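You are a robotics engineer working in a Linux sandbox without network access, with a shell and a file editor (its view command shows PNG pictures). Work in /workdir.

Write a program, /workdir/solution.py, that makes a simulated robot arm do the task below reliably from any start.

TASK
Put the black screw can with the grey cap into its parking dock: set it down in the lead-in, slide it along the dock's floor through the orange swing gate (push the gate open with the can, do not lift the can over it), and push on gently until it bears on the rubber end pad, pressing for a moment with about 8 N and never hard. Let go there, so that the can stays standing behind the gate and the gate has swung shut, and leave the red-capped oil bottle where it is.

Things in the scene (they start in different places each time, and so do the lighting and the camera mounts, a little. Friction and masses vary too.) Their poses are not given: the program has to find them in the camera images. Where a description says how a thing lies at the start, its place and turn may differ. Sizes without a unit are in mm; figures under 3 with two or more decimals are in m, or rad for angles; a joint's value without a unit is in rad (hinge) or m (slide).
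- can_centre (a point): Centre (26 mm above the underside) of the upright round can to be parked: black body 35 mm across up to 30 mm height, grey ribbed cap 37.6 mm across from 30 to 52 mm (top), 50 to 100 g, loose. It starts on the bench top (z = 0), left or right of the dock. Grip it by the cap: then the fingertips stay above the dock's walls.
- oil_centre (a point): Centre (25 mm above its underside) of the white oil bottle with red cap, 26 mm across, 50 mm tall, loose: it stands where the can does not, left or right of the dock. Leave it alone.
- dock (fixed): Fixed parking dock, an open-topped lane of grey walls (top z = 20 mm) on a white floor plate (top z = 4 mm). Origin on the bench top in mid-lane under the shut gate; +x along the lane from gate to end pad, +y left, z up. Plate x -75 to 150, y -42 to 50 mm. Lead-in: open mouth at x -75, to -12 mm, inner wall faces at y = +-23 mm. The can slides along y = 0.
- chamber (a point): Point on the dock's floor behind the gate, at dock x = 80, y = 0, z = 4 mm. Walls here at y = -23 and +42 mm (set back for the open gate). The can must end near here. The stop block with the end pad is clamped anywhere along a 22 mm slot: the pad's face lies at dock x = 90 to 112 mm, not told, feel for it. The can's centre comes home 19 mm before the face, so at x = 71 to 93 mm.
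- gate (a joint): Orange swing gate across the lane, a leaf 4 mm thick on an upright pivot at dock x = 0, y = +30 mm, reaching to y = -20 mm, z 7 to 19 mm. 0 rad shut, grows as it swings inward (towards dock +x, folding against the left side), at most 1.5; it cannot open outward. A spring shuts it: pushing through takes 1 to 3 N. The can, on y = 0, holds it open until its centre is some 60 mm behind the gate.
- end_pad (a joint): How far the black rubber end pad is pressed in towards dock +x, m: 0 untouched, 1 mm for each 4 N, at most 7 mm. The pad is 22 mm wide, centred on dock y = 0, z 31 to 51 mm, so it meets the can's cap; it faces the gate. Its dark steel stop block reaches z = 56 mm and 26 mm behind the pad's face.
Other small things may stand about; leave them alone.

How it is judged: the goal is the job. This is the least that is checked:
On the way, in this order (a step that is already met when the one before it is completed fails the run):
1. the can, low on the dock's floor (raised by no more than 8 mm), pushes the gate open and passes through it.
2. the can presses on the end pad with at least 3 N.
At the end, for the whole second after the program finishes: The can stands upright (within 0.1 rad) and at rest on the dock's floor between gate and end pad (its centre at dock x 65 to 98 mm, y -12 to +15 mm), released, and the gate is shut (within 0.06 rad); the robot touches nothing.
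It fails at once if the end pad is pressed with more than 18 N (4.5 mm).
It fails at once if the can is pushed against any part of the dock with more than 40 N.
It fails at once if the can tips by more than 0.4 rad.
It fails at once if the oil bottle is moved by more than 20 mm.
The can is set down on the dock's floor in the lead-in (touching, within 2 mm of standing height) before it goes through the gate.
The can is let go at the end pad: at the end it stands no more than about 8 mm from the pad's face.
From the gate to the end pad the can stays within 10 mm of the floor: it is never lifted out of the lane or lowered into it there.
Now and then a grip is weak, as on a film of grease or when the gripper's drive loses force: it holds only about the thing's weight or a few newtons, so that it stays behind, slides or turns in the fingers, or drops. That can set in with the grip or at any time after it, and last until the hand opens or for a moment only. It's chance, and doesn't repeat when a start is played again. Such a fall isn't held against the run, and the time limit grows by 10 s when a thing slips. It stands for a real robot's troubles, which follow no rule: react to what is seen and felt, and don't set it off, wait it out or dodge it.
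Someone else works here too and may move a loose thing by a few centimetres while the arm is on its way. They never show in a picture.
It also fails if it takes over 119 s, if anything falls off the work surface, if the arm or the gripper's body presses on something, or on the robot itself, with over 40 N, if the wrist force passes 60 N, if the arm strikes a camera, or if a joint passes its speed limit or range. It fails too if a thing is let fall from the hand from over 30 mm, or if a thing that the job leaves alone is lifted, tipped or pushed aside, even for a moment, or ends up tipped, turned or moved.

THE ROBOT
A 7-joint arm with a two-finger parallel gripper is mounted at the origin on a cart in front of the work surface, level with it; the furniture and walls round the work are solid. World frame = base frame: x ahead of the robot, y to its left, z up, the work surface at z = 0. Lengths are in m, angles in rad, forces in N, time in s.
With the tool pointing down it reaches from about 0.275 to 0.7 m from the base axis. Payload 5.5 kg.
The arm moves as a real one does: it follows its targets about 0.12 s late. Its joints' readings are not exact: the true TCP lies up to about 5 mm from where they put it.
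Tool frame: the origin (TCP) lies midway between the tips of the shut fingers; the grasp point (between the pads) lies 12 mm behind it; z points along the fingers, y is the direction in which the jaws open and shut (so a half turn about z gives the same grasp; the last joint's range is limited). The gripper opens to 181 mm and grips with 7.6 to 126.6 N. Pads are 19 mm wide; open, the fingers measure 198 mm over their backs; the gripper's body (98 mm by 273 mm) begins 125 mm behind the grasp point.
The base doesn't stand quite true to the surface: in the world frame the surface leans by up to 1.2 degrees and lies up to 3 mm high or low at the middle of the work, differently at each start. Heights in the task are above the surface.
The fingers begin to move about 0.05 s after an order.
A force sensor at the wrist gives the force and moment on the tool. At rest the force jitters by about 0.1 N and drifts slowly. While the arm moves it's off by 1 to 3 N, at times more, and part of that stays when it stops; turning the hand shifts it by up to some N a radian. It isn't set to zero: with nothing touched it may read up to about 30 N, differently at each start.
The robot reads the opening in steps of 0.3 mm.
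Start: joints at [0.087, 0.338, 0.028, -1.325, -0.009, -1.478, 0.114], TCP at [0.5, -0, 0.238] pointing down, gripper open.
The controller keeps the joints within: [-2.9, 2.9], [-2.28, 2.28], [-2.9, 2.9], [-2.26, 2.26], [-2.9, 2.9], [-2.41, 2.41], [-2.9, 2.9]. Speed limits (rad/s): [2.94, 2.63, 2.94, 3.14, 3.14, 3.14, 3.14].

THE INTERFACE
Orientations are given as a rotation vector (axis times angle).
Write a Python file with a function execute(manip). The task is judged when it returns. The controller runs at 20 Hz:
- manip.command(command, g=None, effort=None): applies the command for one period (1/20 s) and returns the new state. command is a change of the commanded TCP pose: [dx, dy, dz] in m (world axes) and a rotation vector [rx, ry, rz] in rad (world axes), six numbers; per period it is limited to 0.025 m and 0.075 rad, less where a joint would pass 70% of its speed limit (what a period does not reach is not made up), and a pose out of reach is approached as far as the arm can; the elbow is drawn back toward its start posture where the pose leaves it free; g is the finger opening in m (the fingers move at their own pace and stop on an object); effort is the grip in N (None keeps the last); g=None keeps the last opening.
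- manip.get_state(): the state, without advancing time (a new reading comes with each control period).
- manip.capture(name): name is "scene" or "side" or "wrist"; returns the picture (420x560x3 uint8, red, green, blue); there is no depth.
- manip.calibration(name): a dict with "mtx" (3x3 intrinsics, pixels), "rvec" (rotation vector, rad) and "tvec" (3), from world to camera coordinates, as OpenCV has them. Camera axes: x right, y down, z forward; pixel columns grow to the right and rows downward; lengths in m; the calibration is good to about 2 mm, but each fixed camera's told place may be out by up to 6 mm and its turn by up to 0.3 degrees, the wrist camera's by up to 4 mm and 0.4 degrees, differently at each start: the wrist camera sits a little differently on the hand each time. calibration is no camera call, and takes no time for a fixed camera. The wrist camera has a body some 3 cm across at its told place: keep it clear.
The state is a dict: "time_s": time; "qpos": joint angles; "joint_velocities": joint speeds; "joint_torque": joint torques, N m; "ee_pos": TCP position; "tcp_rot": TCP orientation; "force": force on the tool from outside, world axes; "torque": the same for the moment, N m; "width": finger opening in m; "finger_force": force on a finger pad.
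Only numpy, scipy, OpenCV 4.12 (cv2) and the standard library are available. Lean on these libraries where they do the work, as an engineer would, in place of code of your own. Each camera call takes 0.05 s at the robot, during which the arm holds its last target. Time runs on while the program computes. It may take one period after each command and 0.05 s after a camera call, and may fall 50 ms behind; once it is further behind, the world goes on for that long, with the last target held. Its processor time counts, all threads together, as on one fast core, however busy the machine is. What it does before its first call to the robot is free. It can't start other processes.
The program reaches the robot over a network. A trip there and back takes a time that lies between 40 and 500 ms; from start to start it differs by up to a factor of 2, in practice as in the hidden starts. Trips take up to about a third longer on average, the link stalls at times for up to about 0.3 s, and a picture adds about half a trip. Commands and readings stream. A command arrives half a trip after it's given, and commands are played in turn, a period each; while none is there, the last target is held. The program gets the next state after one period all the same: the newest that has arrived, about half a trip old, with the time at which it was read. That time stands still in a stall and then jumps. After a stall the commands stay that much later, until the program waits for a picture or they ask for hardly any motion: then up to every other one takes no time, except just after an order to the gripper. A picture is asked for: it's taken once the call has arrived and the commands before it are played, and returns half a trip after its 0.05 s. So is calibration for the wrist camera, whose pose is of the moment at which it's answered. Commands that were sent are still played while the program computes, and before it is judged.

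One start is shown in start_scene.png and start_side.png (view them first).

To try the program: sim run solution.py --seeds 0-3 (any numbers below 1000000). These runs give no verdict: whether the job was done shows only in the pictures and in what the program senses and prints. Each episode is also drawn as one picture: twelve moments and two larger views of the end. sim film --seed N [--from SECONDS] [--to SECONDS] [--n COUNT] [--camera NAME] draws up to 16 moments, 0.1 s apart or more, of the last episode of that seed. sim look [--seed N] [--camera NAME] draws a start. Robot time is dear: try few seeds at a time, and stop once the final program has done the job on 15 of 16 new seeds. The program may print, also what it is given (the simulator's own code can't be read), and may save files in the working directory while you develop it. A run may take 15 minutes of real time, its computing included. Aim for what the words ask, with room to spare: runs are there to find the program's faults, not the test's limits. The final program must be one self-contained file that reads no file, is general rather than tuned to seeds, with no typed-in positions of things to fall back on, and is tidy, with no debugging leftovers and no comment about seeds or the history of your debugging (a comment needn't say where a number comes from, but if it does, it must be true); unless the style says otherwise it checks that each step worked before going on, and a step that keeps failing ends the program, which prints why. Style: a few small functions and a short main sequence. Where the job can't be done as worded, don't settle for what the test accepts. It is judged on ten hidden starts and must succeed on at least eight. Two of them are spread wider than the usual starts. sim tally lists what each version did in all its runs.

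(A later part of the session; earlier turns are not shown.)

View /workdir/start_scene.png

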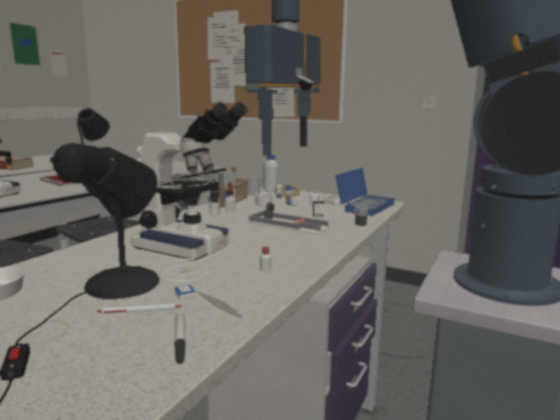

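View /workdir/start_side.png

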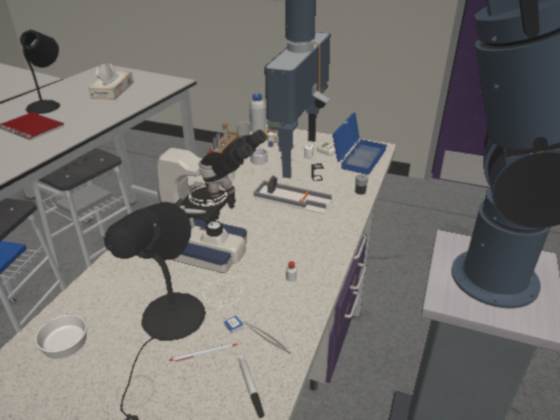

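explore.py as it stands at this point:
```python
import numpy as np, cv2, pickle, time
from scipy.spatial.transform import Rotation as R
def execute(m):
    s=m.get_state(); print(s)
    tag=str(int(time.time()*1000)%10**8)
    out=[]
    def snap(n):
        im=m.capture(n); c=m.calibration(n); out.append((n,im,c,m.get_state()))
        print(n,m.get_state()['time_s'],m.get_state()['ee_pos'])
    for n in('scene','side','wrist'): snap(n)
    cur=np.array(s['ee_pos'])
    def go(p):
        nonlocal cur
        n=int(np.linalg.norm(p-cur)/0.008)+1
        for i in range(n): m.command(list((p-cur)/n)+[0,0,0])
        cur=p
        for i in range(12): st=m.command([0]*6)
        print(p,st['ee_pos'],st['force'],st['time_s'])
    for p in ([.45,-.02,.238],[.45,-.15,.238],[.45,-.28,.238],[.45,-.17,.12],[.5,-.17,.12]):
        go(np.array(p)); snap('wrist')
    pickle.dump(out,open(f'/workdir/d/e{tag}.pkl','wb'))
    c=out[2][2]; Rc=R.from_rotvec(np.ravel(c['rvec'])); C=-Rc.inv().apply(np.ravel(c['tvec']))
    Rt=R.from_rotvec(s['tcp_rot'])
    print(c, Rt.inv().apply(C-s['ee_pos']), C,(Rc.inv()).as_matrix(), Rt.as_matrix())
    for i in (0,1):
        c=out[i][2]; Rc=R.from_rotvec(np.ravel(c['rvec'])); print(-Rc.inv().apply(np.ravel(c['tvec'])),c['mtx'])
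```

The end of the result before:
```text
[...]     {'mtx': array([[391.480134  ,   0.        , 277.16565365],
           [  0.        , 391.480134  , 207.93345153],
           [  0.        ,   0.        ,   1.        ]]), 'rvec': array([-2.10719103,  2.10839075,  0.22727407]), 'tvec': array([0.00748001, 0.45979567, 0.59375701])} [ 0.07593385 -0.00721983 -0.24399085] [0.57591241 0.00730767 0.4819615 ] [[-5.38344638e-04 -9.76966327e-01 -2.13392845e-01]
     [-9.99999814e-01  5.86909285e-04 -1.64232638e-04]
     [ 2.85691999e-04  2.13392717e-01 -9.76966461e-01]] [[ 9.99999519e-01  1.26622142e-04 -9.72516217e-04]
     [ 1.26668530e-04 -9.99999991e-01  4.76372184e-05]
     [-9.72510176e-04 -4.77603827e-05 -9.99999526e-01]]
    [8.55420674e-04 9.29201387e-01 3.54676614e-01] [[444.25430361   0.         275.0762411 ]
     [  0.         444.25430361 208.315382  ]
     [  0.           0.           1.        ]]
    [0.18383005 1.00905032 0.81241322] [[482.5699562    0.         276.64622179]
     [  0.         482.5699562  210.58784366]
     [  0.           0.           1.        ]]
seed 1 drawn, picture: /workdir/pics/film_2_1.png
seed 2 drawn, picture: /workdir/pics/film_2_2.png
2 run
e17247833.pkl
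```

```bash
cd /workdir; python3 -c "
import cv2,numpy as np,pickle,glob
o=pickle.load(open(glob.glob('d/*.pkl')[0],'rb'))
im=[x[1][:,:,::-1] for x in o[2:]]
cv2.imwrite('m1.png',np.vstack([np.hstack(im[0:3]),np.hstack(im[3:6])]))
cv2.imwrite('m2.png',cv2.resize(im[-1],None,fx=2.5,fy=2.5,interpolation=cv2.INTER_CUBIC))
"
```

View /workdir/m1.png

View /workdir/m2.png

View /workdir/pics/film_2_2.png

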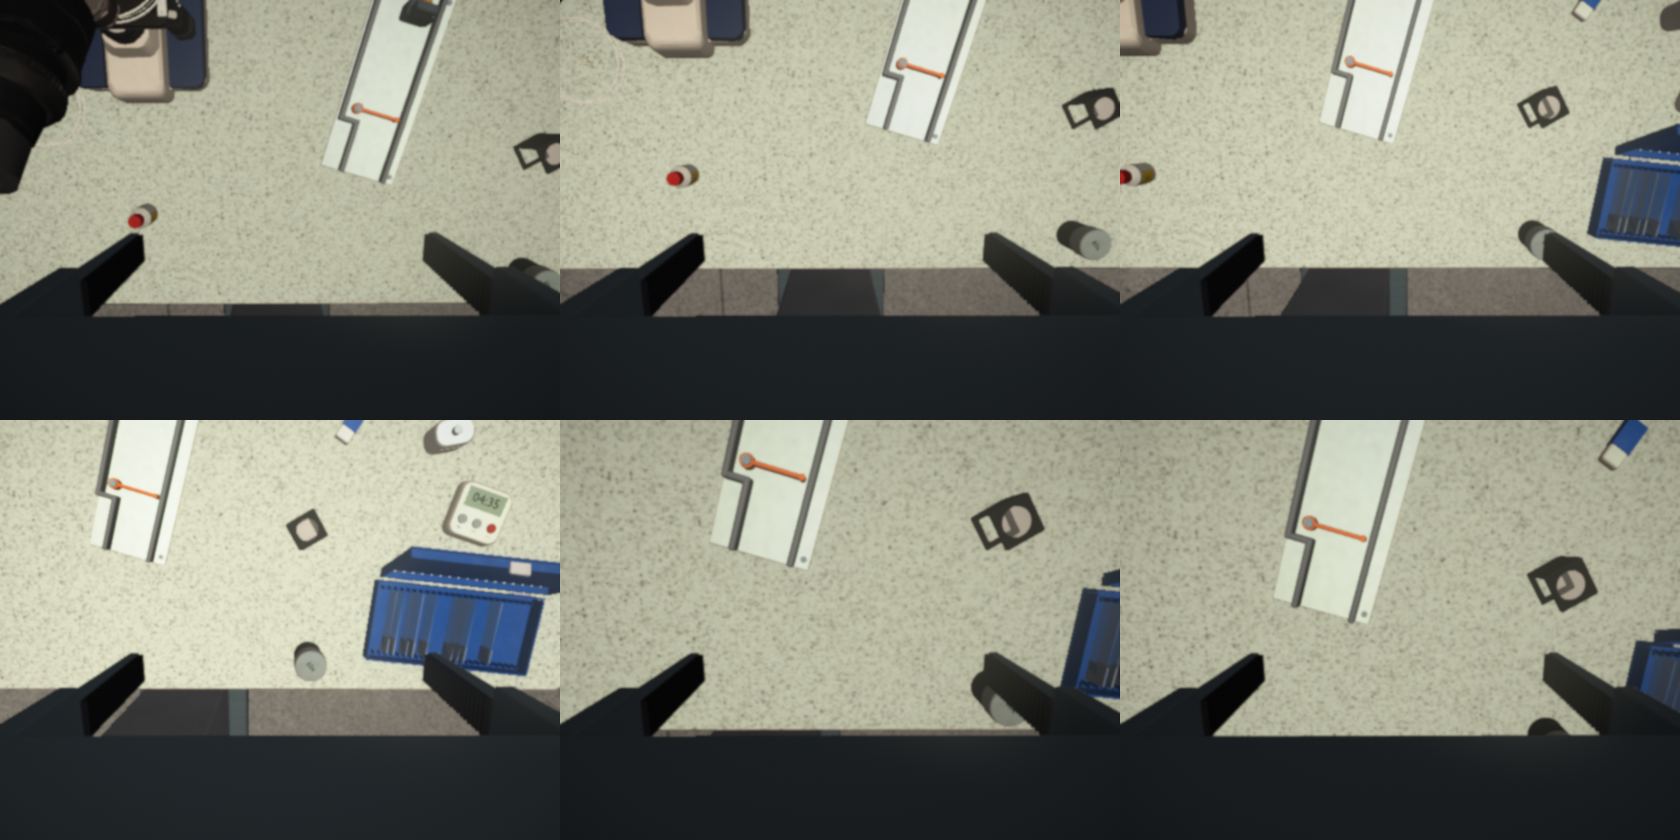

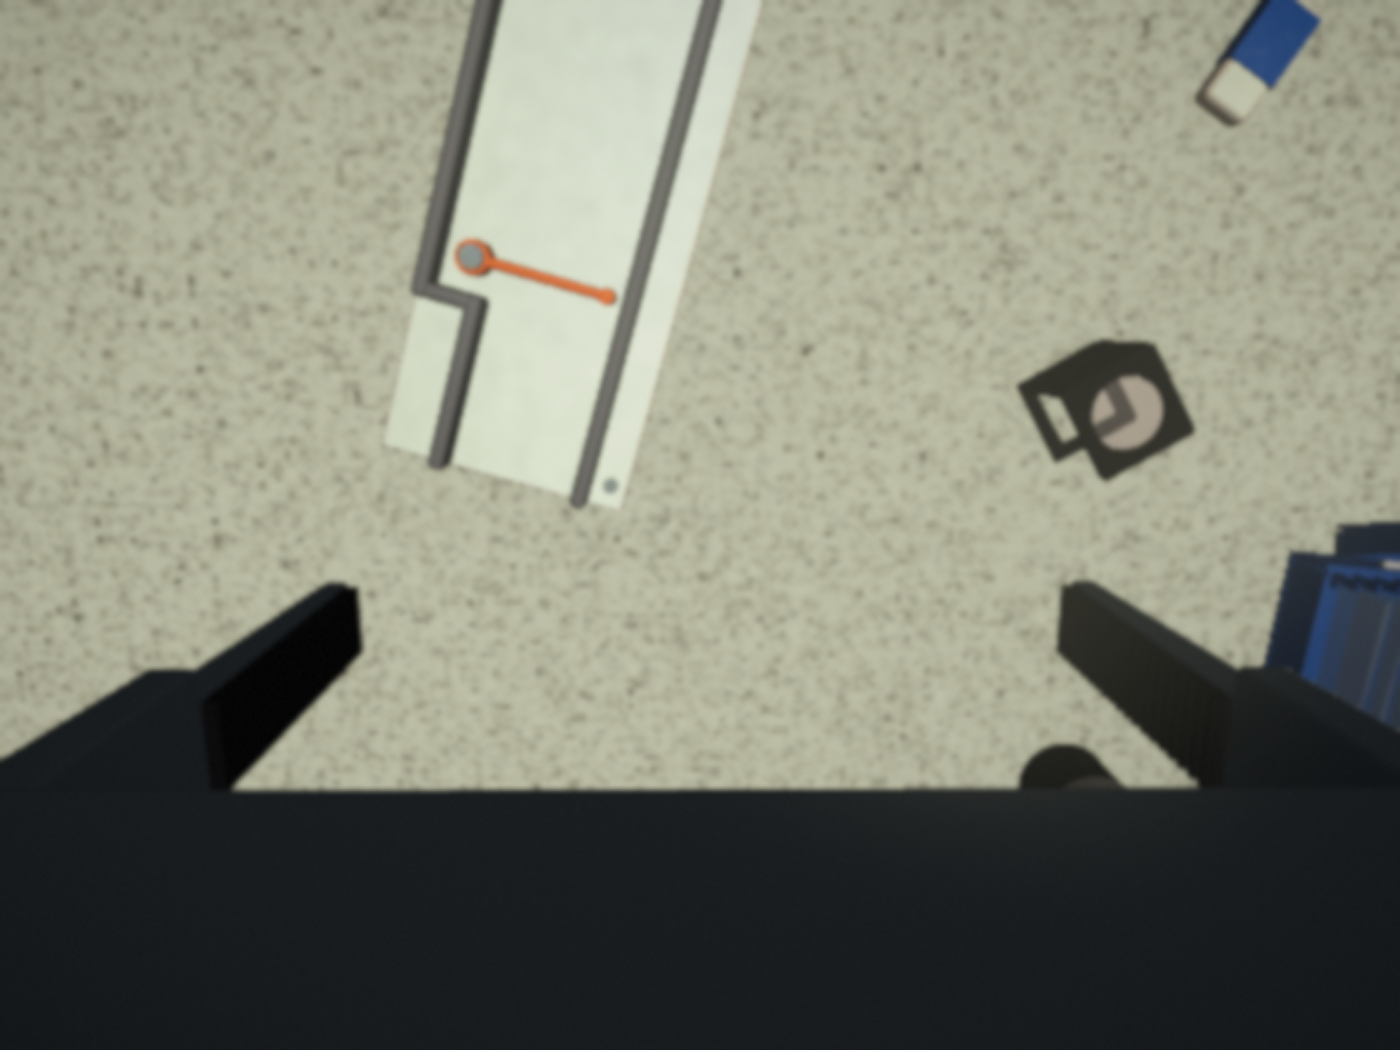

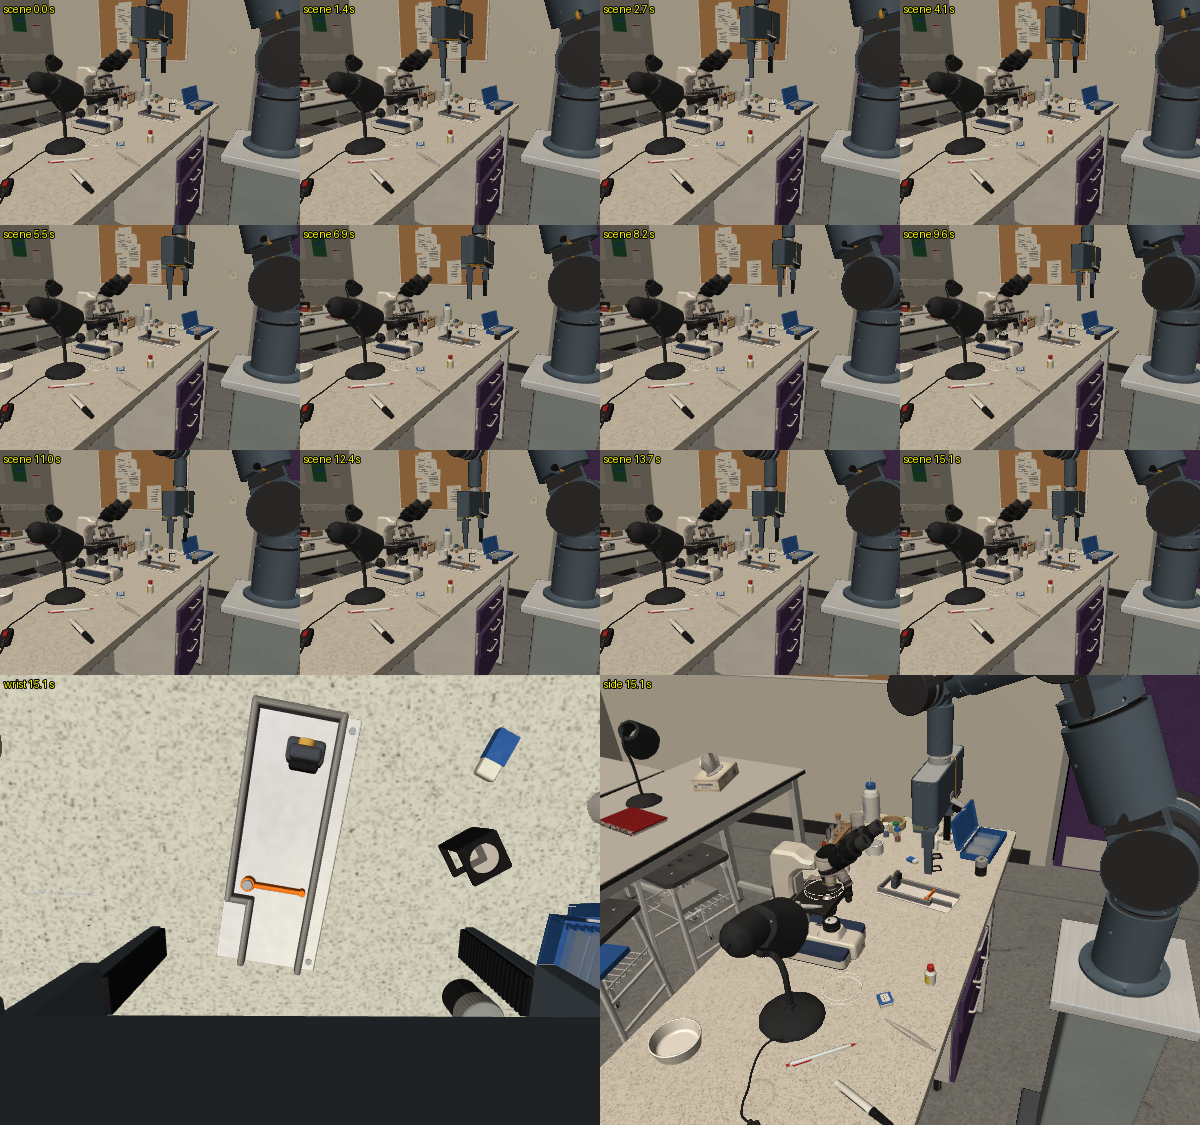

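```bash
cd /workdir; for s in $(seq 10 33); do sim look --seed $s --camera wrist; done >/dev/null; python3 -c "
import cv2,numpy as np,pickle,glob
im=[cv2.imread(f'pics/look_{i}.png')[:330] for i in range(14,38)]
cv2.imwrite('m1.png',cv2.resize(np.vstack([np.hstack(im[i:i+4]) for i in range(0,24,4)]),None,fx=.8,fy=.8,interpolation=cv2.INTER_AREA))
o=pickle.load(open(glob.glob('d/*.pkl')[0],'rb'))
cv2.imwrite('m2.png',np.hstack([cv2.resize(x[1][60:300,100:400,::-1],None,fx=3,fy=3,interpolation=cv2.INTER_CUBIC) for x in o[:2]]))
"
```

View /workdir/m1.png

View /workdir/m2.png

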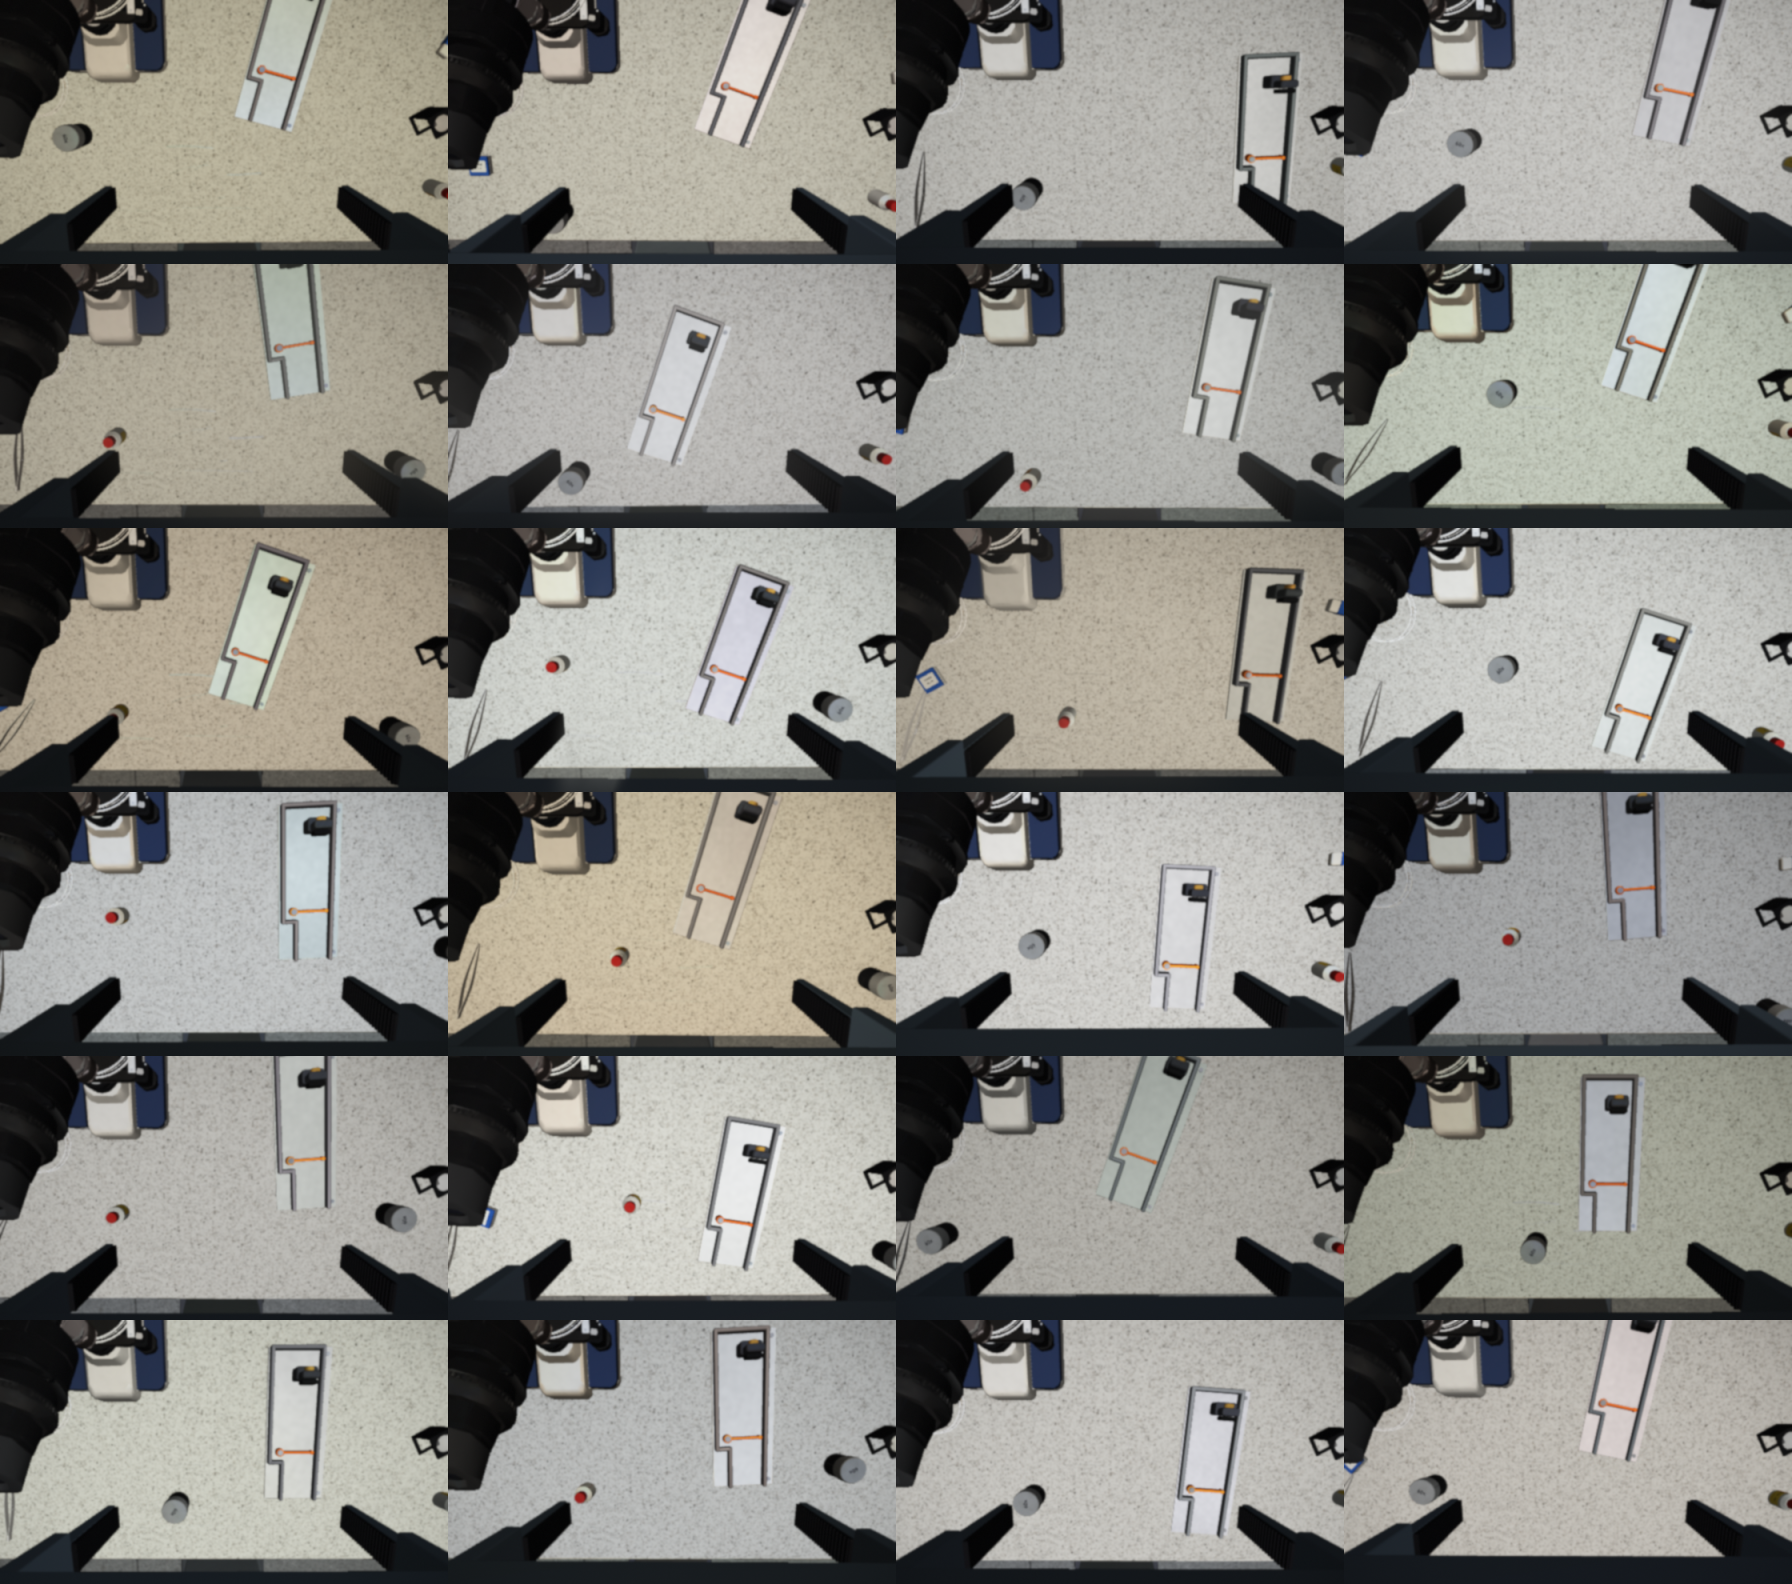

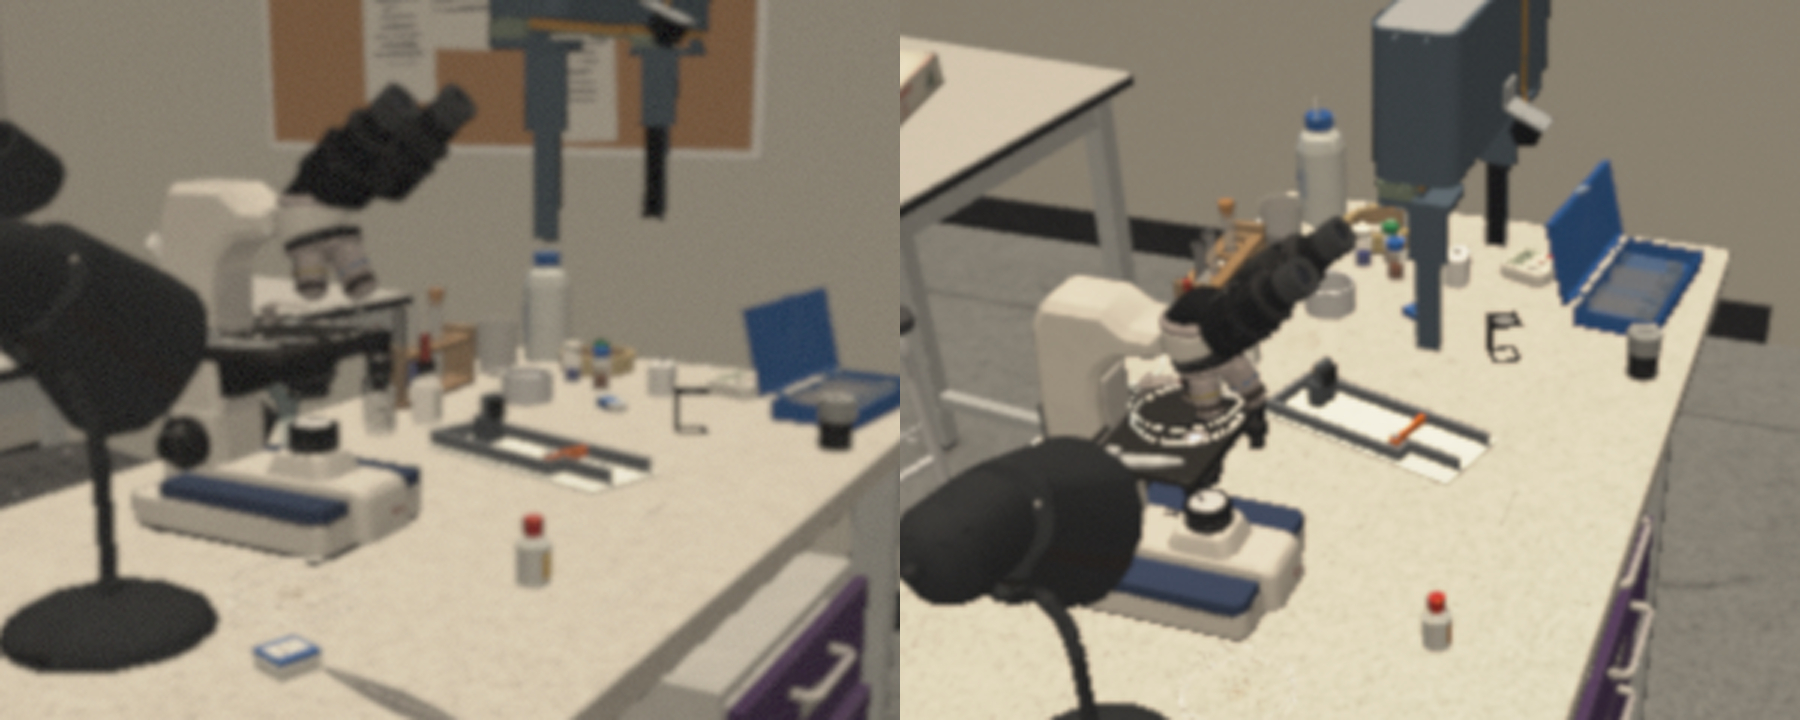

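```bash
cd /workdir; cat > t1.py <<'E'
import cv2,numpy as np,pickle,glob
o=pickle.load(open(glob.glob('d/e*.pkl')[0],'rb'))
def P(c): return c['mtx']@np.c_[cv2.Rodrigues(np.array(c['rvec']))[0],np.ravel(c['tvec'])]
def tri(a,pa,b,pb):
    X=cv2.triangulatePoints(P(o[a][2]),P(o[b][2]),np.array(pa,float).reshape(2,1),np.array(pb,float).reshape(2,1)); return (X[:3]/X[3]).ravel().round(3)
f=lambda u,v:(100+(u%900)/3,60+v/3)
for n,a,b in [('eye1',(465,100),(1345,232)),('eye2',(405,95),(1308,270)),('head low',(400,198),(1250,345)),('obj',(365,290),(1255,405)),('stage',(390,345),(1268,410)),('lamp',(205,330),(1143,510)),('lid',(825,290),(1607,162)),('lid2',(745,308),(1548,222)),('loupe',(705,392),(1520,318)),('can',(838,400),(1644,332)),('oil',(533,517),(1436,596))]:
    print(n,tri(0,f(*a),1,f(*b)))
def bp(i,uv,z):
    H=P(o[i][2]); H=np.c_[H[:,:2],H[:,2]*z+H[:,3]]; p=np.linalg.solve(H,[*uv,1]); return (p[:2]/p[2]).round(3)
print('edge',bp(2,(280,303),0),'case',bp(5,(365,238),.02),bp(5,(380,160),.02))
for uv in[(45,228),(88,172),(218,235),(196,162),(505,220),(555,190),(545,255),(115,275)]: print(uv,bp(2,uv,.05))
print('gate',tri(4,(230.5,62),7,(189,102.5)), tri(4,(270,74),7,(243,119)))
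piv=tri(4,(230.5,62),7,(189,102.5)); tip=tri(4,(270,74),7,(243,119))
y=(piv-tip)[:2]; y/=np.linalg.norm(y); x=np.array([y[1],-y[0]]); org=piv[:2]-.03*y
ims=[]
for i in (2,7):
    u,v=np.meshgrid(np.arange(.07,-.07,-.00025),np.arange(.17,-.09,-.00025))
    W=org+v[...,None]*x+u[...,None]*y
    q=np.concatenate([W,np.full(u.shape+(1,),piv[2]-.001),np.ones(u.shape+(1,))],-1)@P(o[i][2]).T
    im=cv2.remap(o[i][1][:,:,::-1].copy(),(q[...,0]/q[...,2]).astype('f'),(q[...,1]/q[...,2]).astype('f'),cv2.INTER_CUBIC)
    im[::40,::4]=(255,0,0); im[::4,::40]=(255,0,0)
    ims.append(im)
cv2.imwrite('m1.png',np.hstack(ims))
E
python3 t1.py
```

View /workdir/m1.png

```text
eye1 [0.56  0.102 0.332]
eye2 [0.56  0.177 0.336]
head low [0.608 0.147 0.256]
obj [0.621 0.148 0.193]
stage [0.646 0.076 0.138]
lamp [0.648 0.29  0.182]
lid [ 0.5   -0.623  0.106]
lid2 [ 0.525 -0.423  0.11 ]
loupe [ 0.531 -0.333  0.033]
can [ 0.392 -0.337  0.041]
oil [0.467 0.157 0.044]
edge [0.341 0.004] case [ 0.388 -0.381] [ 0.483 -0.394]
(45, 228) [0.458 0.272]
(88, 172) [0.522 0.217]
(218, 235) [0.45  0.075]
(196, 162) [0.533 0.097]
(505, 220) [ 0.467 -0.252]
(555, 190) [ 0.502 -0.304]
(545, 255) [ 0.425 -0.303]
(115, 275) [0.401 0.198]
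gate [ 0.592 -0.092  0.033] [ 0.579 -0.135  0.029]
```

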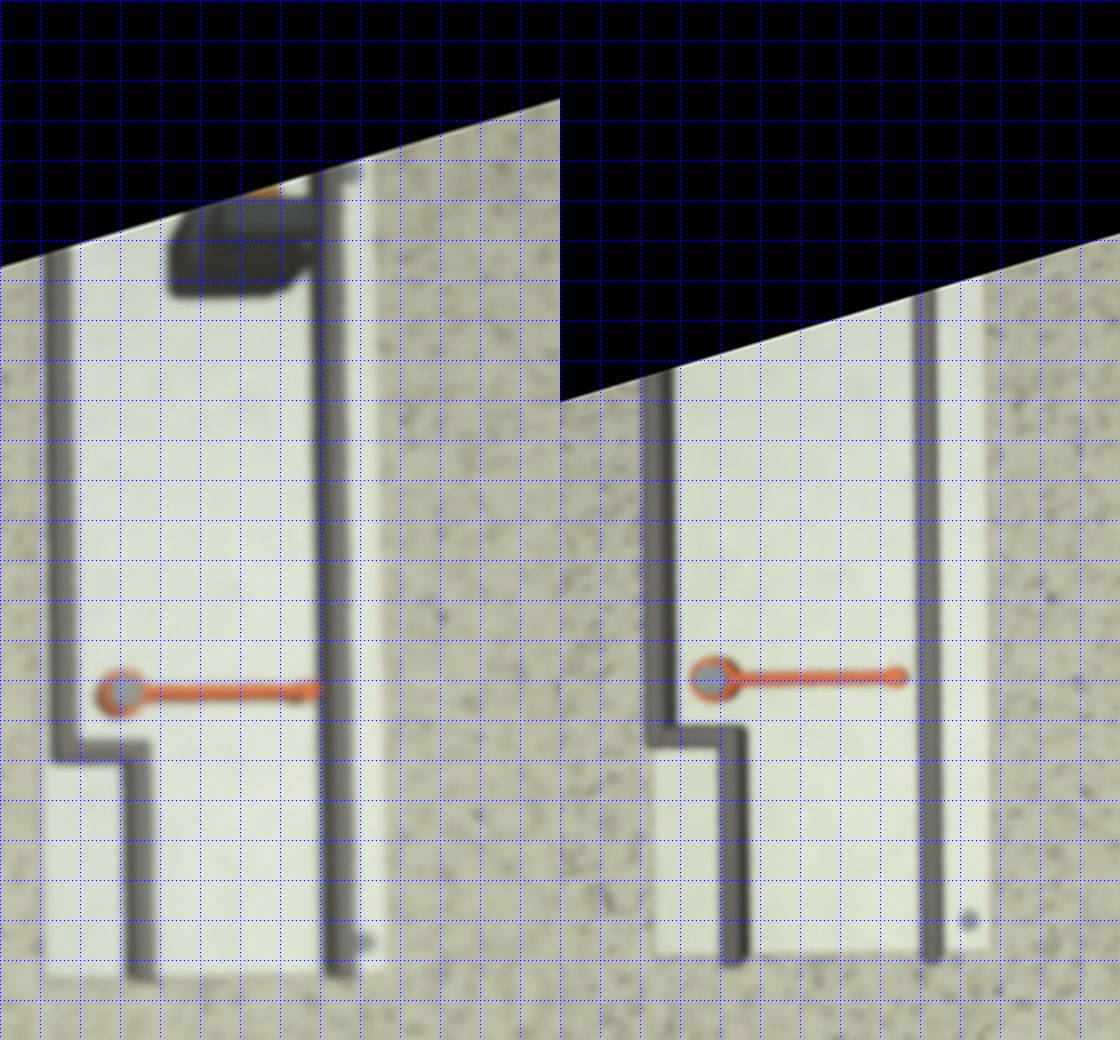

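```bash
cd /workdir; cat > explore.py <<'E'
import numpy as np, cv2, pickle, time
from scipy.spatial.transform import Rotation as R
def execute(m):
    s=m.get_state(); out=[]; log=[]
    cur=np.array(s['ee_pos']); rot=R.from_rotvec(s['tcp_rot'])
    def snap(n):
        im=m.capture(n); c=m.calibration(n); out.append((n,im,c,m.get_state()))
    def go(p,lean=0,yaw=0,g=None,v=.15):
        nonlocal cur,rot
        p=np.array(p); r=R.from_euler('xyz',[180,-lean,yaw],degrees=True); w=(r*rot.inv()).as_rotvec()
        n=int(max(np.linalg.norm(p-cur)/v,np.linalg.norm(w)/.5,.5)*30)
        t=np.linspace(0,1,n+1); S=t**3*(10-15*t+6*t*t)
        for a,b in zip(S,S[1:]): log.append((cur+b*(p-cur),m.command(list((p-cur)*(b-a))+list(w*(b-a)),g)))
        cur=p; rot=r
        for i in range(8): log.append((cur,m.command([0]*6)))
        st=log[-1][1]
        print(p,lean,st['ee_pos'].round(4),st['qpos'].round(2),st['force'].round(1),st['time_s'])
    snap('scene');snap('side');snap('wrist')
    go([.5,0,.38],g=0.0);snap('wrist')
    go([.55,.09,.38]);snap('wrist')
    go([.47,.09,.38]);snap('wrist')
    go([.47,.22,.38]);snap('wrist')
    go([.6,0,.38]);snap('wrist')
    go([.6,-.06,.2]);snap('wrist')
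    go([.45,-.06,.1],0,-80);snap('side');snap('scene')
    go([.47,-.1,.09],25,0);snap('wrist');snap('side');snap('scene')
    go([.40,-.1,.09],25,0,v=.05);snap('wrist');snap('side');snap('scene')
    pickle.dump((out,log),open(f'/workdir/d/micro.pkl','wb'))
E
sim run explore.py --seeds 28; python3 -c "
import cv2,numpy as np,pickle,glob
o,l=pickle.load(open('d/micro.pkl','rb'))
im=[x[1][:,:,::-1] for x in o[2:]]
im=[im[i] for i in (0,1,2,3,4,5,6,7,8,9,13,14)]
cv2.imwrite('m1.png',np.vstack([np.hstack(im[i:i+3]) for i in (0,3,6,9)]))
"
```

View /workdir/m1.png

```text
seed 28: ran (36.82 s)
  peaks (forces smoothed over 0.04 s; joint_speed as a share of its limit): {'wrist_N': 1.53, 'joint_speed': 0.25}
  printed:
    [0.5  0.   0.38] 0 [0.5004 0.0006 0.3812] [ 0.03  0.35  0.13 -0.89 -0.05 -1.9   0.14] [-3.8  2.1  6.9] 3.4833
    [0.55 0.09 0.38] 0 [0.5502 0.0898 0.3783] [ 0.15  0.52  0.27 -0.63 -0.14 -2.01  0.32] [-3.2  3.3  6. ] 5.7833
    [0.47 0.09 0.38] 0 [0.4719 0.0878 0.383 ] [ 0.2   0.29  0.16 -0.97 -0.05 -1.88  0.34] [-5.   1.9  6.9] 7.9417
    [0.47 0.22 0.38] 0 [0.4701 0.2193 0.3798] [ 0.41  0.39  0.24 -0.84 -0.1  -1.93  0.6 ] [-3.9  2.4  6.2] 10.5583
    [0.6  0.   0.38] 0 [ 0.6002 -0.0018  0.3767] [-0.03  0.7   0.59 -0.25 -0.46 -2.23  0.16] [-4.5  1.2  6. ] 14.4583
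    [ 0.6  -0.06  0.2 ] 0 [ 0.6003 -0.062   0.2014] [-0.16  0.55  0.27 -1.1  -0.14 -1.51  0.08] [-3.7  1.6  6.4] 17.6083
    [ 0.45 -0.06  0.1 ] 0 [ 0.4498 -0.0594  0.1007] [ 0.11  0.39 -0.17 -1.69  0.07 -1.07  1.32] [-4.   1.9  6.7] 23.0667
    [ 0.47 -0.1   0.09] 25 [ 0.4687 -0.099   0.0905] [-0.06  0.11 -0.12 -2.2   0.22 -0.41 -0.36] [-3.7  2.2  6.8] 28.8667
    [ 0.4  -0.1   0.09] 25 [ 0.4009 -0.0995  0.0915] [ 0.32  0.07 -0.52 -2.26  0.29 -0.41 -0.43] [-4.1  1.6  6.5] 33.3417
seed 28 drawn, picture: /workdir/pics/film_3_28.png
1 run
```

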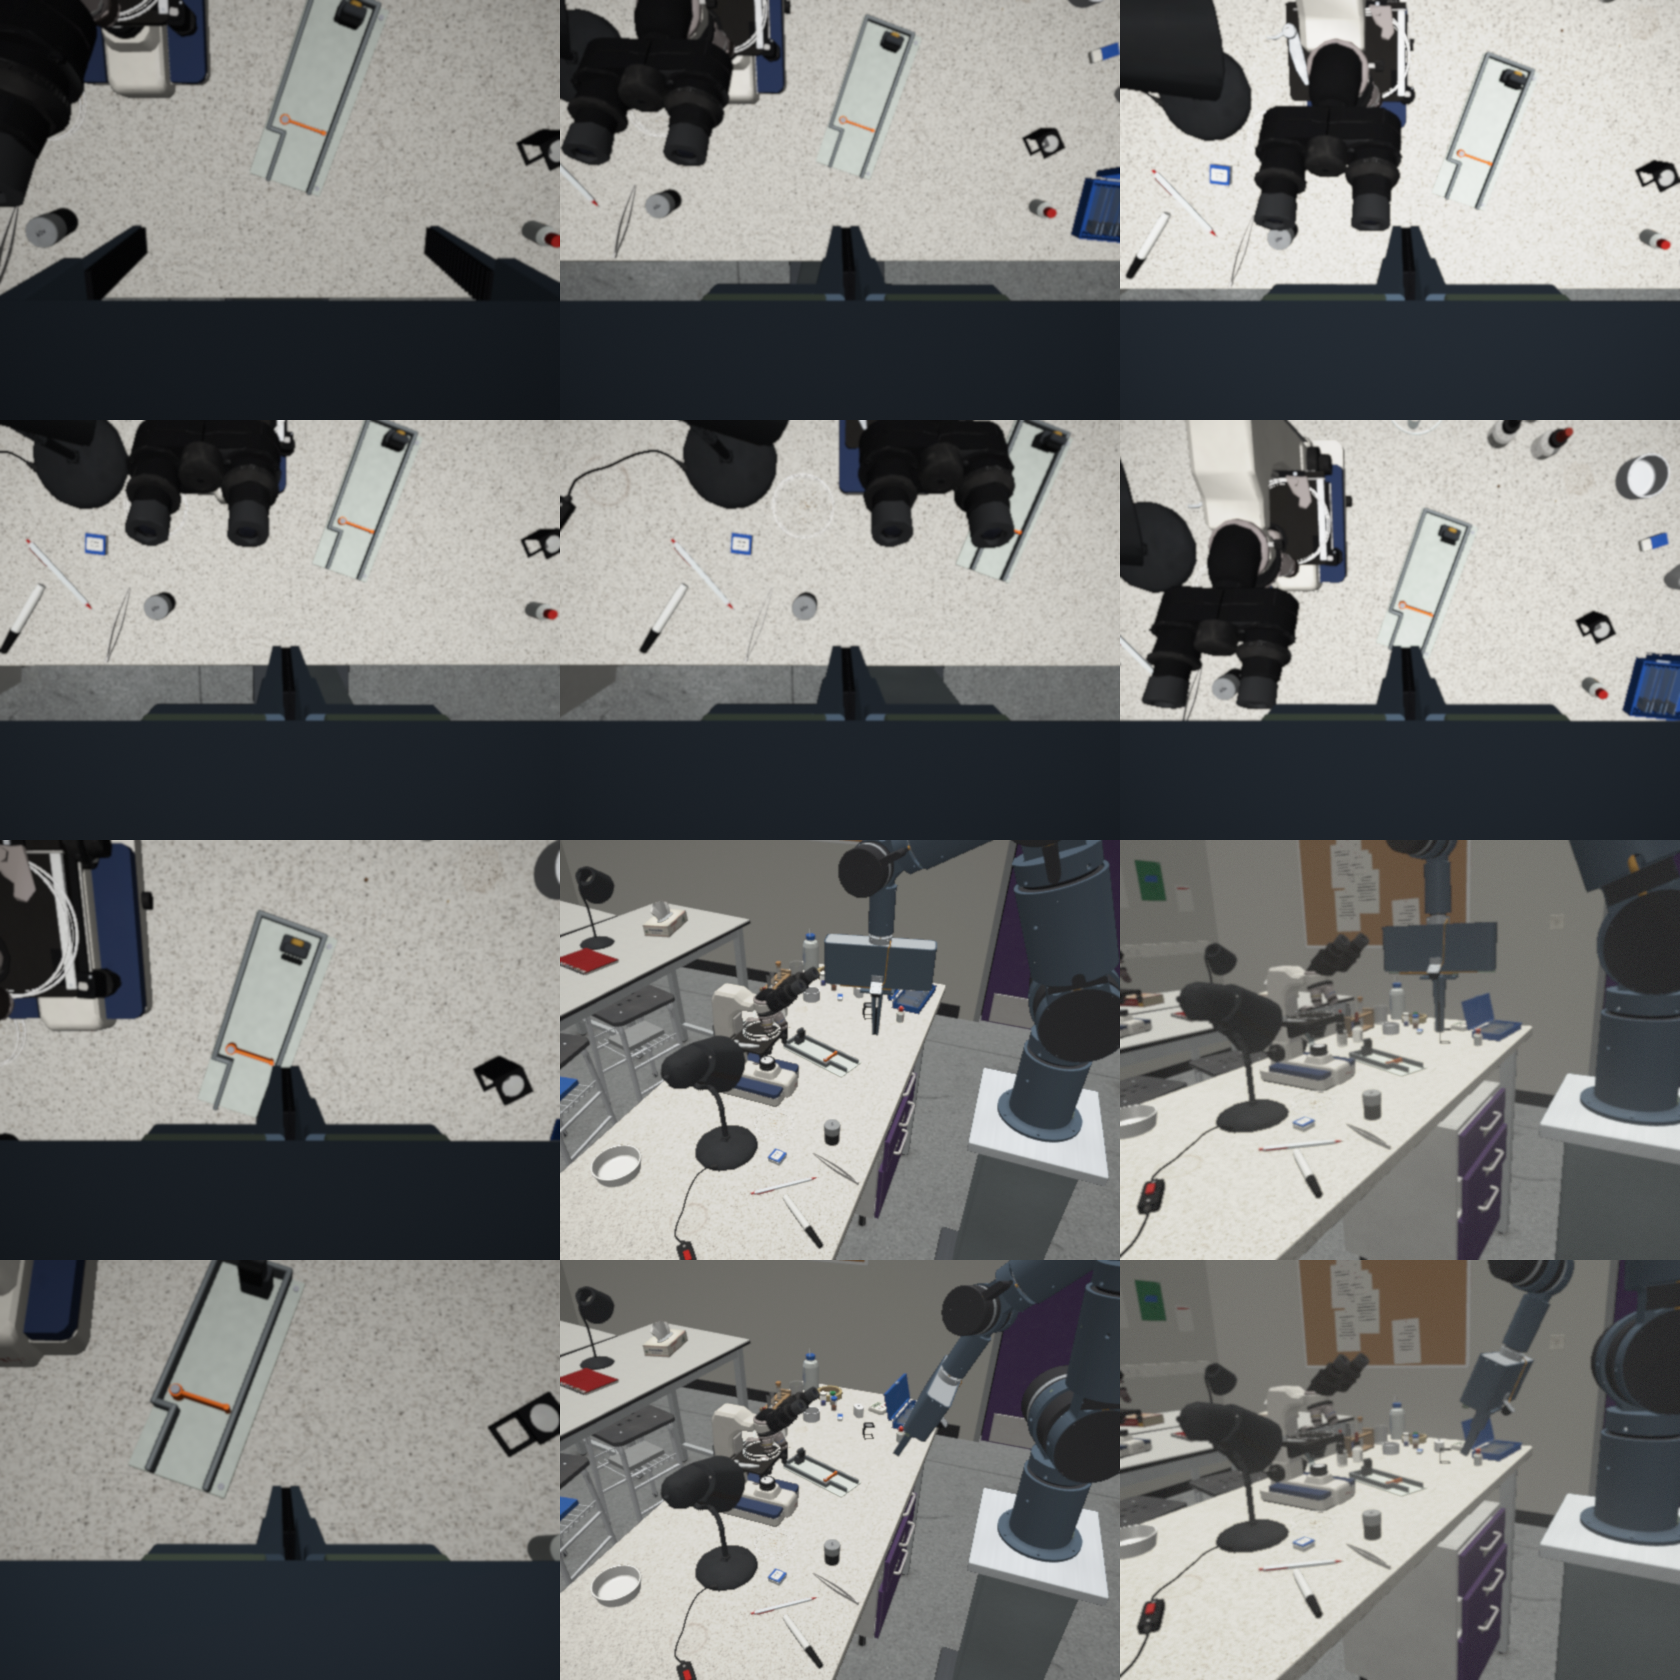

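```bash
cd /workdir; cat > t2.py <<'E'
import cv2,numpy as np,pickle,glob
from scipy.spatial.transform import Rotation as R
o,l=pickle.load(open('d/micro.pkl','rb'))
def P(c): return c['mtx']@np.c_[cv2.Rodrigues(np.array(c['rvec']))[0],np.ravel(c['tvec'])]
G=np.stack(np.meshgrid(np.arange(.5,.72,.004),np.arange(.04,.24,.004),np.arange(.2,.37,.004),indexing='ij'),-1).reshape(-1,3)
keep=np.ones(len(G),bool)
for i in (0,1,2,3,4,5,6,7):
    q=np.c_[G,np.ones(len(G))]@P(o[i][2]).T; u=(q[:,:2]/q[:,2:]).round().astype(int)
    m=(o[i][1].max(2)<70).astype('u1')
    m=cv2.dilate(m,np.ones((3,3)))
    ins=(u[:,0]>=0)&(u[:,0]<560)&(u[:,1]>=0)&(u[:,1]<420)
    keep[ins]&=m[u[ins,1],u[ins,0]]>0
V=G[keep]; np.save('d/micro.npy',V)
for z in np.arange(.2,.37,.012):
    v=V[abs(V[:,2]-z)<.001]
    if len(v): print(round(z,3),v.min(0)[:2].round(3),v.max(0)[:2].round(3))
for x in np.arange(.54,.7,.012):
    v=V[abs(V[:,0]-x)<.001]
    if len(v): print('x',round(x,3),v.min(0)[1:].round(3),v.max(0)[1:].round(3))
for c,s in l[-130:-60:2]+l[-40:]: print(round(s['time_s'],2),(c*1e3).round(1),(s['ee_pos']*1e3).round(1),s['force'].round(2))
E
python3 t2.py
```

```text
0.2 [0.596 0.132] [0.668 0.216]
0.212 [0.588 0.172] [0.604 0.22 ]
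0.224 [0.66 0.1 ] [0.684 0.176]
0.236 [0.616 0.1  ] [0.68  0.216]
0.248 [0.592 0.084] [0.7   0.224]
0.26 [0.596 0.084] [0.696 0.196]
0.272 [0.588 0.1  ] [0.688 0.216]
0.284 [0.576 0.088] [0.712 0.216]
0.296 [0.564 0.088] [0.704 0.212]
0.308 [0.556 0.088] [0.688 0.212]
0.32 [0.544 0.1  ] [0.652 0.208]
0.332 [0.548 0.104] [0.6 0.2]
0.344 [0.556 0.108] [0.568 0.196]
x 0.552 [0.104 0.312] [0.2  0.34]
x 0.564 [0.104 0.296] [0.2   0.344]
x 0.576 [0.104 0.284] [0.204 0.34 ]
x 0.588 [0.1   0.212] [0.216 0.34 ]
x 0.6 [0.096 0.2  ] [0.22  0.332]
x 0.612 [0.096 0.2  ] [0.208 0.324]
x 0.624 [0.096 0.2  ] [0.216 0.312]
x 0.636 [0.104 0.2  ] [0.2   0.308]
x 0.648 [0.1 0.2] [0.196 0.32 ]
x 0.66 [0.088 0.2  ] [0.18  0.312]
x 0.672 [0.1   0.224] [0.164 0.312]
x 0.684 [0.088 0.224] [0.152 0.308]
x 0.696 [0.084 0.252] [0.12 0.3 ]
24.91 [450.8 -61.6  99.6] [450.4 -60.1 100.3] [-3.71  1.87  6.78]
25.02 [451.1 -62.2  99.5] [450.5 -60.4 100.4] [-3.87  1.93  6.67]
25.12 [451.5 -62.9  99.3] [450.6 -60.6 100.3] [-4.16  1.69  6.75]
25.22 [451.9 -63.8  99.1] [450.8 -61.1 100.2] [-3.89  1.91  6.33]
25.31 [452.4 -64.8  98.8] [450.9 -61.9 100.1] [-3.9   1.65  6.38]
25.42 [452.9 -65.9  98.5] [451.1 -63.3 100. ] [-4.37  1.6   6.19]
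25.52 [453.5 -67.1  98.2] [451.4 -64.5  99.8] [-3.91  1.47  6.71]
25.62 [454.2 -68.4  97.9] [451.8 -65.   99.6] [-3.84  1.6   6.62]
25.72 [454.9 -69.8  97.5] [452.4 -65.2  99.4] [-4.09  1.96  6.88]
25.82 [455.6 -71.3  97.2] [453.  -65.8  99.1] [-4.34  2.18  6.41]
25.9 [456.4 -72.9  96.8] [453.4 -66.5  98.9] [-4.52  1.75  6.62]
26.0 [457.2 -74.5  96.4] [454.1 -67.7  98.6] [-3.73  1.99  6.65]
26.11 [458.1 -76.1  96. ] [454.8 -69.1  98.2] [-3.99  1.89  6.26]
26.22 [458.9 -77.8  95.5] [455.6 -70.6  97.9] [-4.3   0.87  6.32]
26.29 [459.8 -79.6  95.1] [456.3 -71.7  97.6] [-3.63  1.65  5.92]
26.42 [460.6 -81.3  94.7] [457.3 -73.4  97.1] [-3.46  1.46  6.42]
26.46 [461.5 -83.   94.2] [457.7 -73.9  96.9] [-4.25  1.59  6.57]
26.59 [462.3 -84.7  93.8] [459.  -75.4  96.3] [-3.89  1.44  6.25]
26.72 [463.2 -86.3  93.4] [460.3 -76.6  95.7] [-3.7   2.    6.98]
26.8 [464.  -87.9  93. ] [461.3 -77.   95.4] [-4.69  2.09  5.97]
26.91 [464.7 -89.5  92.6] [462.7 -76.6  94.9] [-4.4   2.03  6.97]
27.02 [465.5 -90.9  92.3] [464.  -77.2  94.4] [-3.93  2.15  6.43]
27.12 [466.1 -92.3  91.9] [465.2 -79.2  94.3] [-4.13  1.84  5.83]
27.21 [466.8 -93.5  91.6] [466.  -81.8  94.1] [-3.59  1.32  6.82]
27.32 [467.3 -94.7  91.3] [466.7 -83.6  93.8] [-4.18  1.53  7.02]
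27.41 [467.9 -95.7  91.1] [467.2 -85.3  93.4] [-3.99  1.66  6.45]
27.48 [468.3 -96.7  90.8] [467.5 -86.6  93.2] [-3.08  1.58  6.37]
27.62 [468.7 -97.5  90.6] [468.  -89.6  92.7] [-4.02  1.84  6.58]
27.7 [469.1 -98.1  90.5] [468.2 -91.4  92.6] [-4.24  1.88  6.35]
27.8 [469.4 -98.7  90.3] [468.3 -93.6  92.3] [-4.2   1.48  6.73]
27.91 [469.6 -99.2  90.2] [468.7 -94.8  91.9] [-4.04  1.73  6.3 ]
28.0 [469.7 -99.5  90.1] [469.1 -95.4  91.7] [-4.13  1.98  6.96]
28.08 [469.9 -99.7  90.1] [469.5 -96.1  91.6] [-3.85  1.36  6.73]
28.21 [469.9 -99.9  90. ] [469.8 -97.   91.3] [-3.9   2.03  6.7 ]
28.3 [ 470. -100.   90.] [470.  -97.5  91.2] [-3.77  1.84  6.39]
31.4 [ 463.2 -100.    90. ] [470.2 -99.6  90.4] [-3.84  2.19  6.14]
31.43 [ 461.3 -100.    90. ] [470.1 -99.6  90.4] [-4.58  1.94  5.93]
31.45 [ 459.3 -100.    90. ] [470.1 -99.7  90.4] [-3.97  1.85  6.31]
31.5 [ 457. -100.   90.] [470.2 -99.9  90.5] [-3.93  1.85  6.59]
31.57 [ 454.5 -100.    90. ] [ 469.9 -100.2   90.6] [-3.85  1.72  6.51]
31.62 [ 451.8 -100.    90. ] [ 469.6 -100.3   90.6] [-3.85  1.62  6.74]
31.67 [ 448.9 -100.    90. ] [ 469.3 -100.4   90.7] [-3.92  1.87  6.72]
31.67 [ 446. -100.   90.] [ 469.3 -100.4   90.7] [-3.92  1.87  6.72]
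31.77 [ 442.9 -100.    90. ] [ 468.5 -100.6   90.7] [-3.72  1.39  6.49]
31.85 [ 439.8 -100.    90. ] [ 467.7 -100.5   91. ] [-2.76  1.35  6.86]
31.9 [ 436.6 -100.    90. ] [ 465.6 -100.4   90.7] [-3.41  1.76  6.26]
31.95 [ 433.4 -100.    90. ] [ 462.6 -100.3   90.4] [-3.72  1.74  6.42]
32.0 [ 430.2 -100.    90. ] [ 459.8 -100.2   90.3] [-4.32  2.04  6.68]
32.06 [ 427.1 -100.    90. ] [ 457.1 -100.2   90.5] [-3.27  1.63  6.19]
32.11 [ 424. -100.   90.] [ 454.9 -100.1   90.6] [-3.68  1.92  7.16]
32.13 [ 421.1 -100.    90. ] [ 453.6 -100.    90.7] [-3.73  2.23  7.05]
32.18 [ 418.2 -100.    90. ] [450.8 -99.8  90.6] [-3.88  2.11  6.29]
32.25 [ 415.5 -100.    90. ] [446.5 -99.8  90.5] [-4.03  2.09  6.78]
32.3 [ 413. -100.   90.] [443.3 -99.8  90.4] [-4.4   2.51  6.85]
32.38 [ 410.7 -100.    90. ] [438.4 -99.8  90.4] [-4.36  1.78  6.93]
32.39 [ 408.7 -100.    90. ] [437.3 -99.8  90.4] [-4.3   2.07  6.96]
32.39 [ 406.8 -100.    90. ] [437.3 -99.8  90.4] [-4.3   2.07  6.96]
32.44 [ 405.2 -100.    90. ] [434.2 -99.8  90.4] [-4.33  1.99  6.59]
32.51 [ 403.8 -100.    90. ] [430.  -99.8  90.5] [-3.89  1.79  6.59]
32.56 [ 402.7 -100.    90. ] [426.9 -99.7  90.5] [-3.82  2.12  6.26]
32.67 [ 401.7 -100.    90. ] [420.5 -99.8  90.5] [-4.11  2.46  6.3 ]
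32.72 [ 401. -100.   90.] [417.7 -99.8  90.5] [-3.75  2.3   6.33]
32.77 [ 400.6 -100.    90. ] [415.  -99.8  90.5] [-4.4   1.61  6.43]
32.81 [ 400.2 -100.    90. ] [412.8 -99.8  90.5] [-4.03  1.84  6.4 ]
32.86 [ 400.1 -100.    90. ] [410.5 -99.8  90.4] [-4.18  1.5   6.75]
32.91 [ 400. -100.   90.] [408.4 -99.8  90.5] [-4.53  1.72  6.74]
32.96 [ 400. -100.   90.] [406.5 -99.8  90.6] [-4.09  1.77  6.62]
32.98 [ 400. -100.   90.] [405.6 -99.7  90.6] [-4.22  2.14  6.57]
33.03 [ 400. -100.   90.] [404.2 -99.6  90.7] [-3.85  2.01  6.63]
33.1 [ 400. -100.   90.] [402.6 -99.6  90.8] [-4.14  1.72  6.81]
33.15 [ 400. -100.   90.] [401.7 -99.4  90.9] [-4.32  1.69  6.73]
33.22 [ 400. -100.   90.] [401.3 -99.5  91.2] [-3.97  1.52  6.73]
33.26 [ 400. -100.   90.] [401.1 -99.5  91.3] [-4.15  1.55  6.82]
33.29 [ 400. -100.   90.] [401.  -99.5  91.4] [-4.21  1.68  6.69]
33.34 [ 400. -100.   90.] [400.9 -99.5  91.5] [-4.15  1.63  6.54]
```

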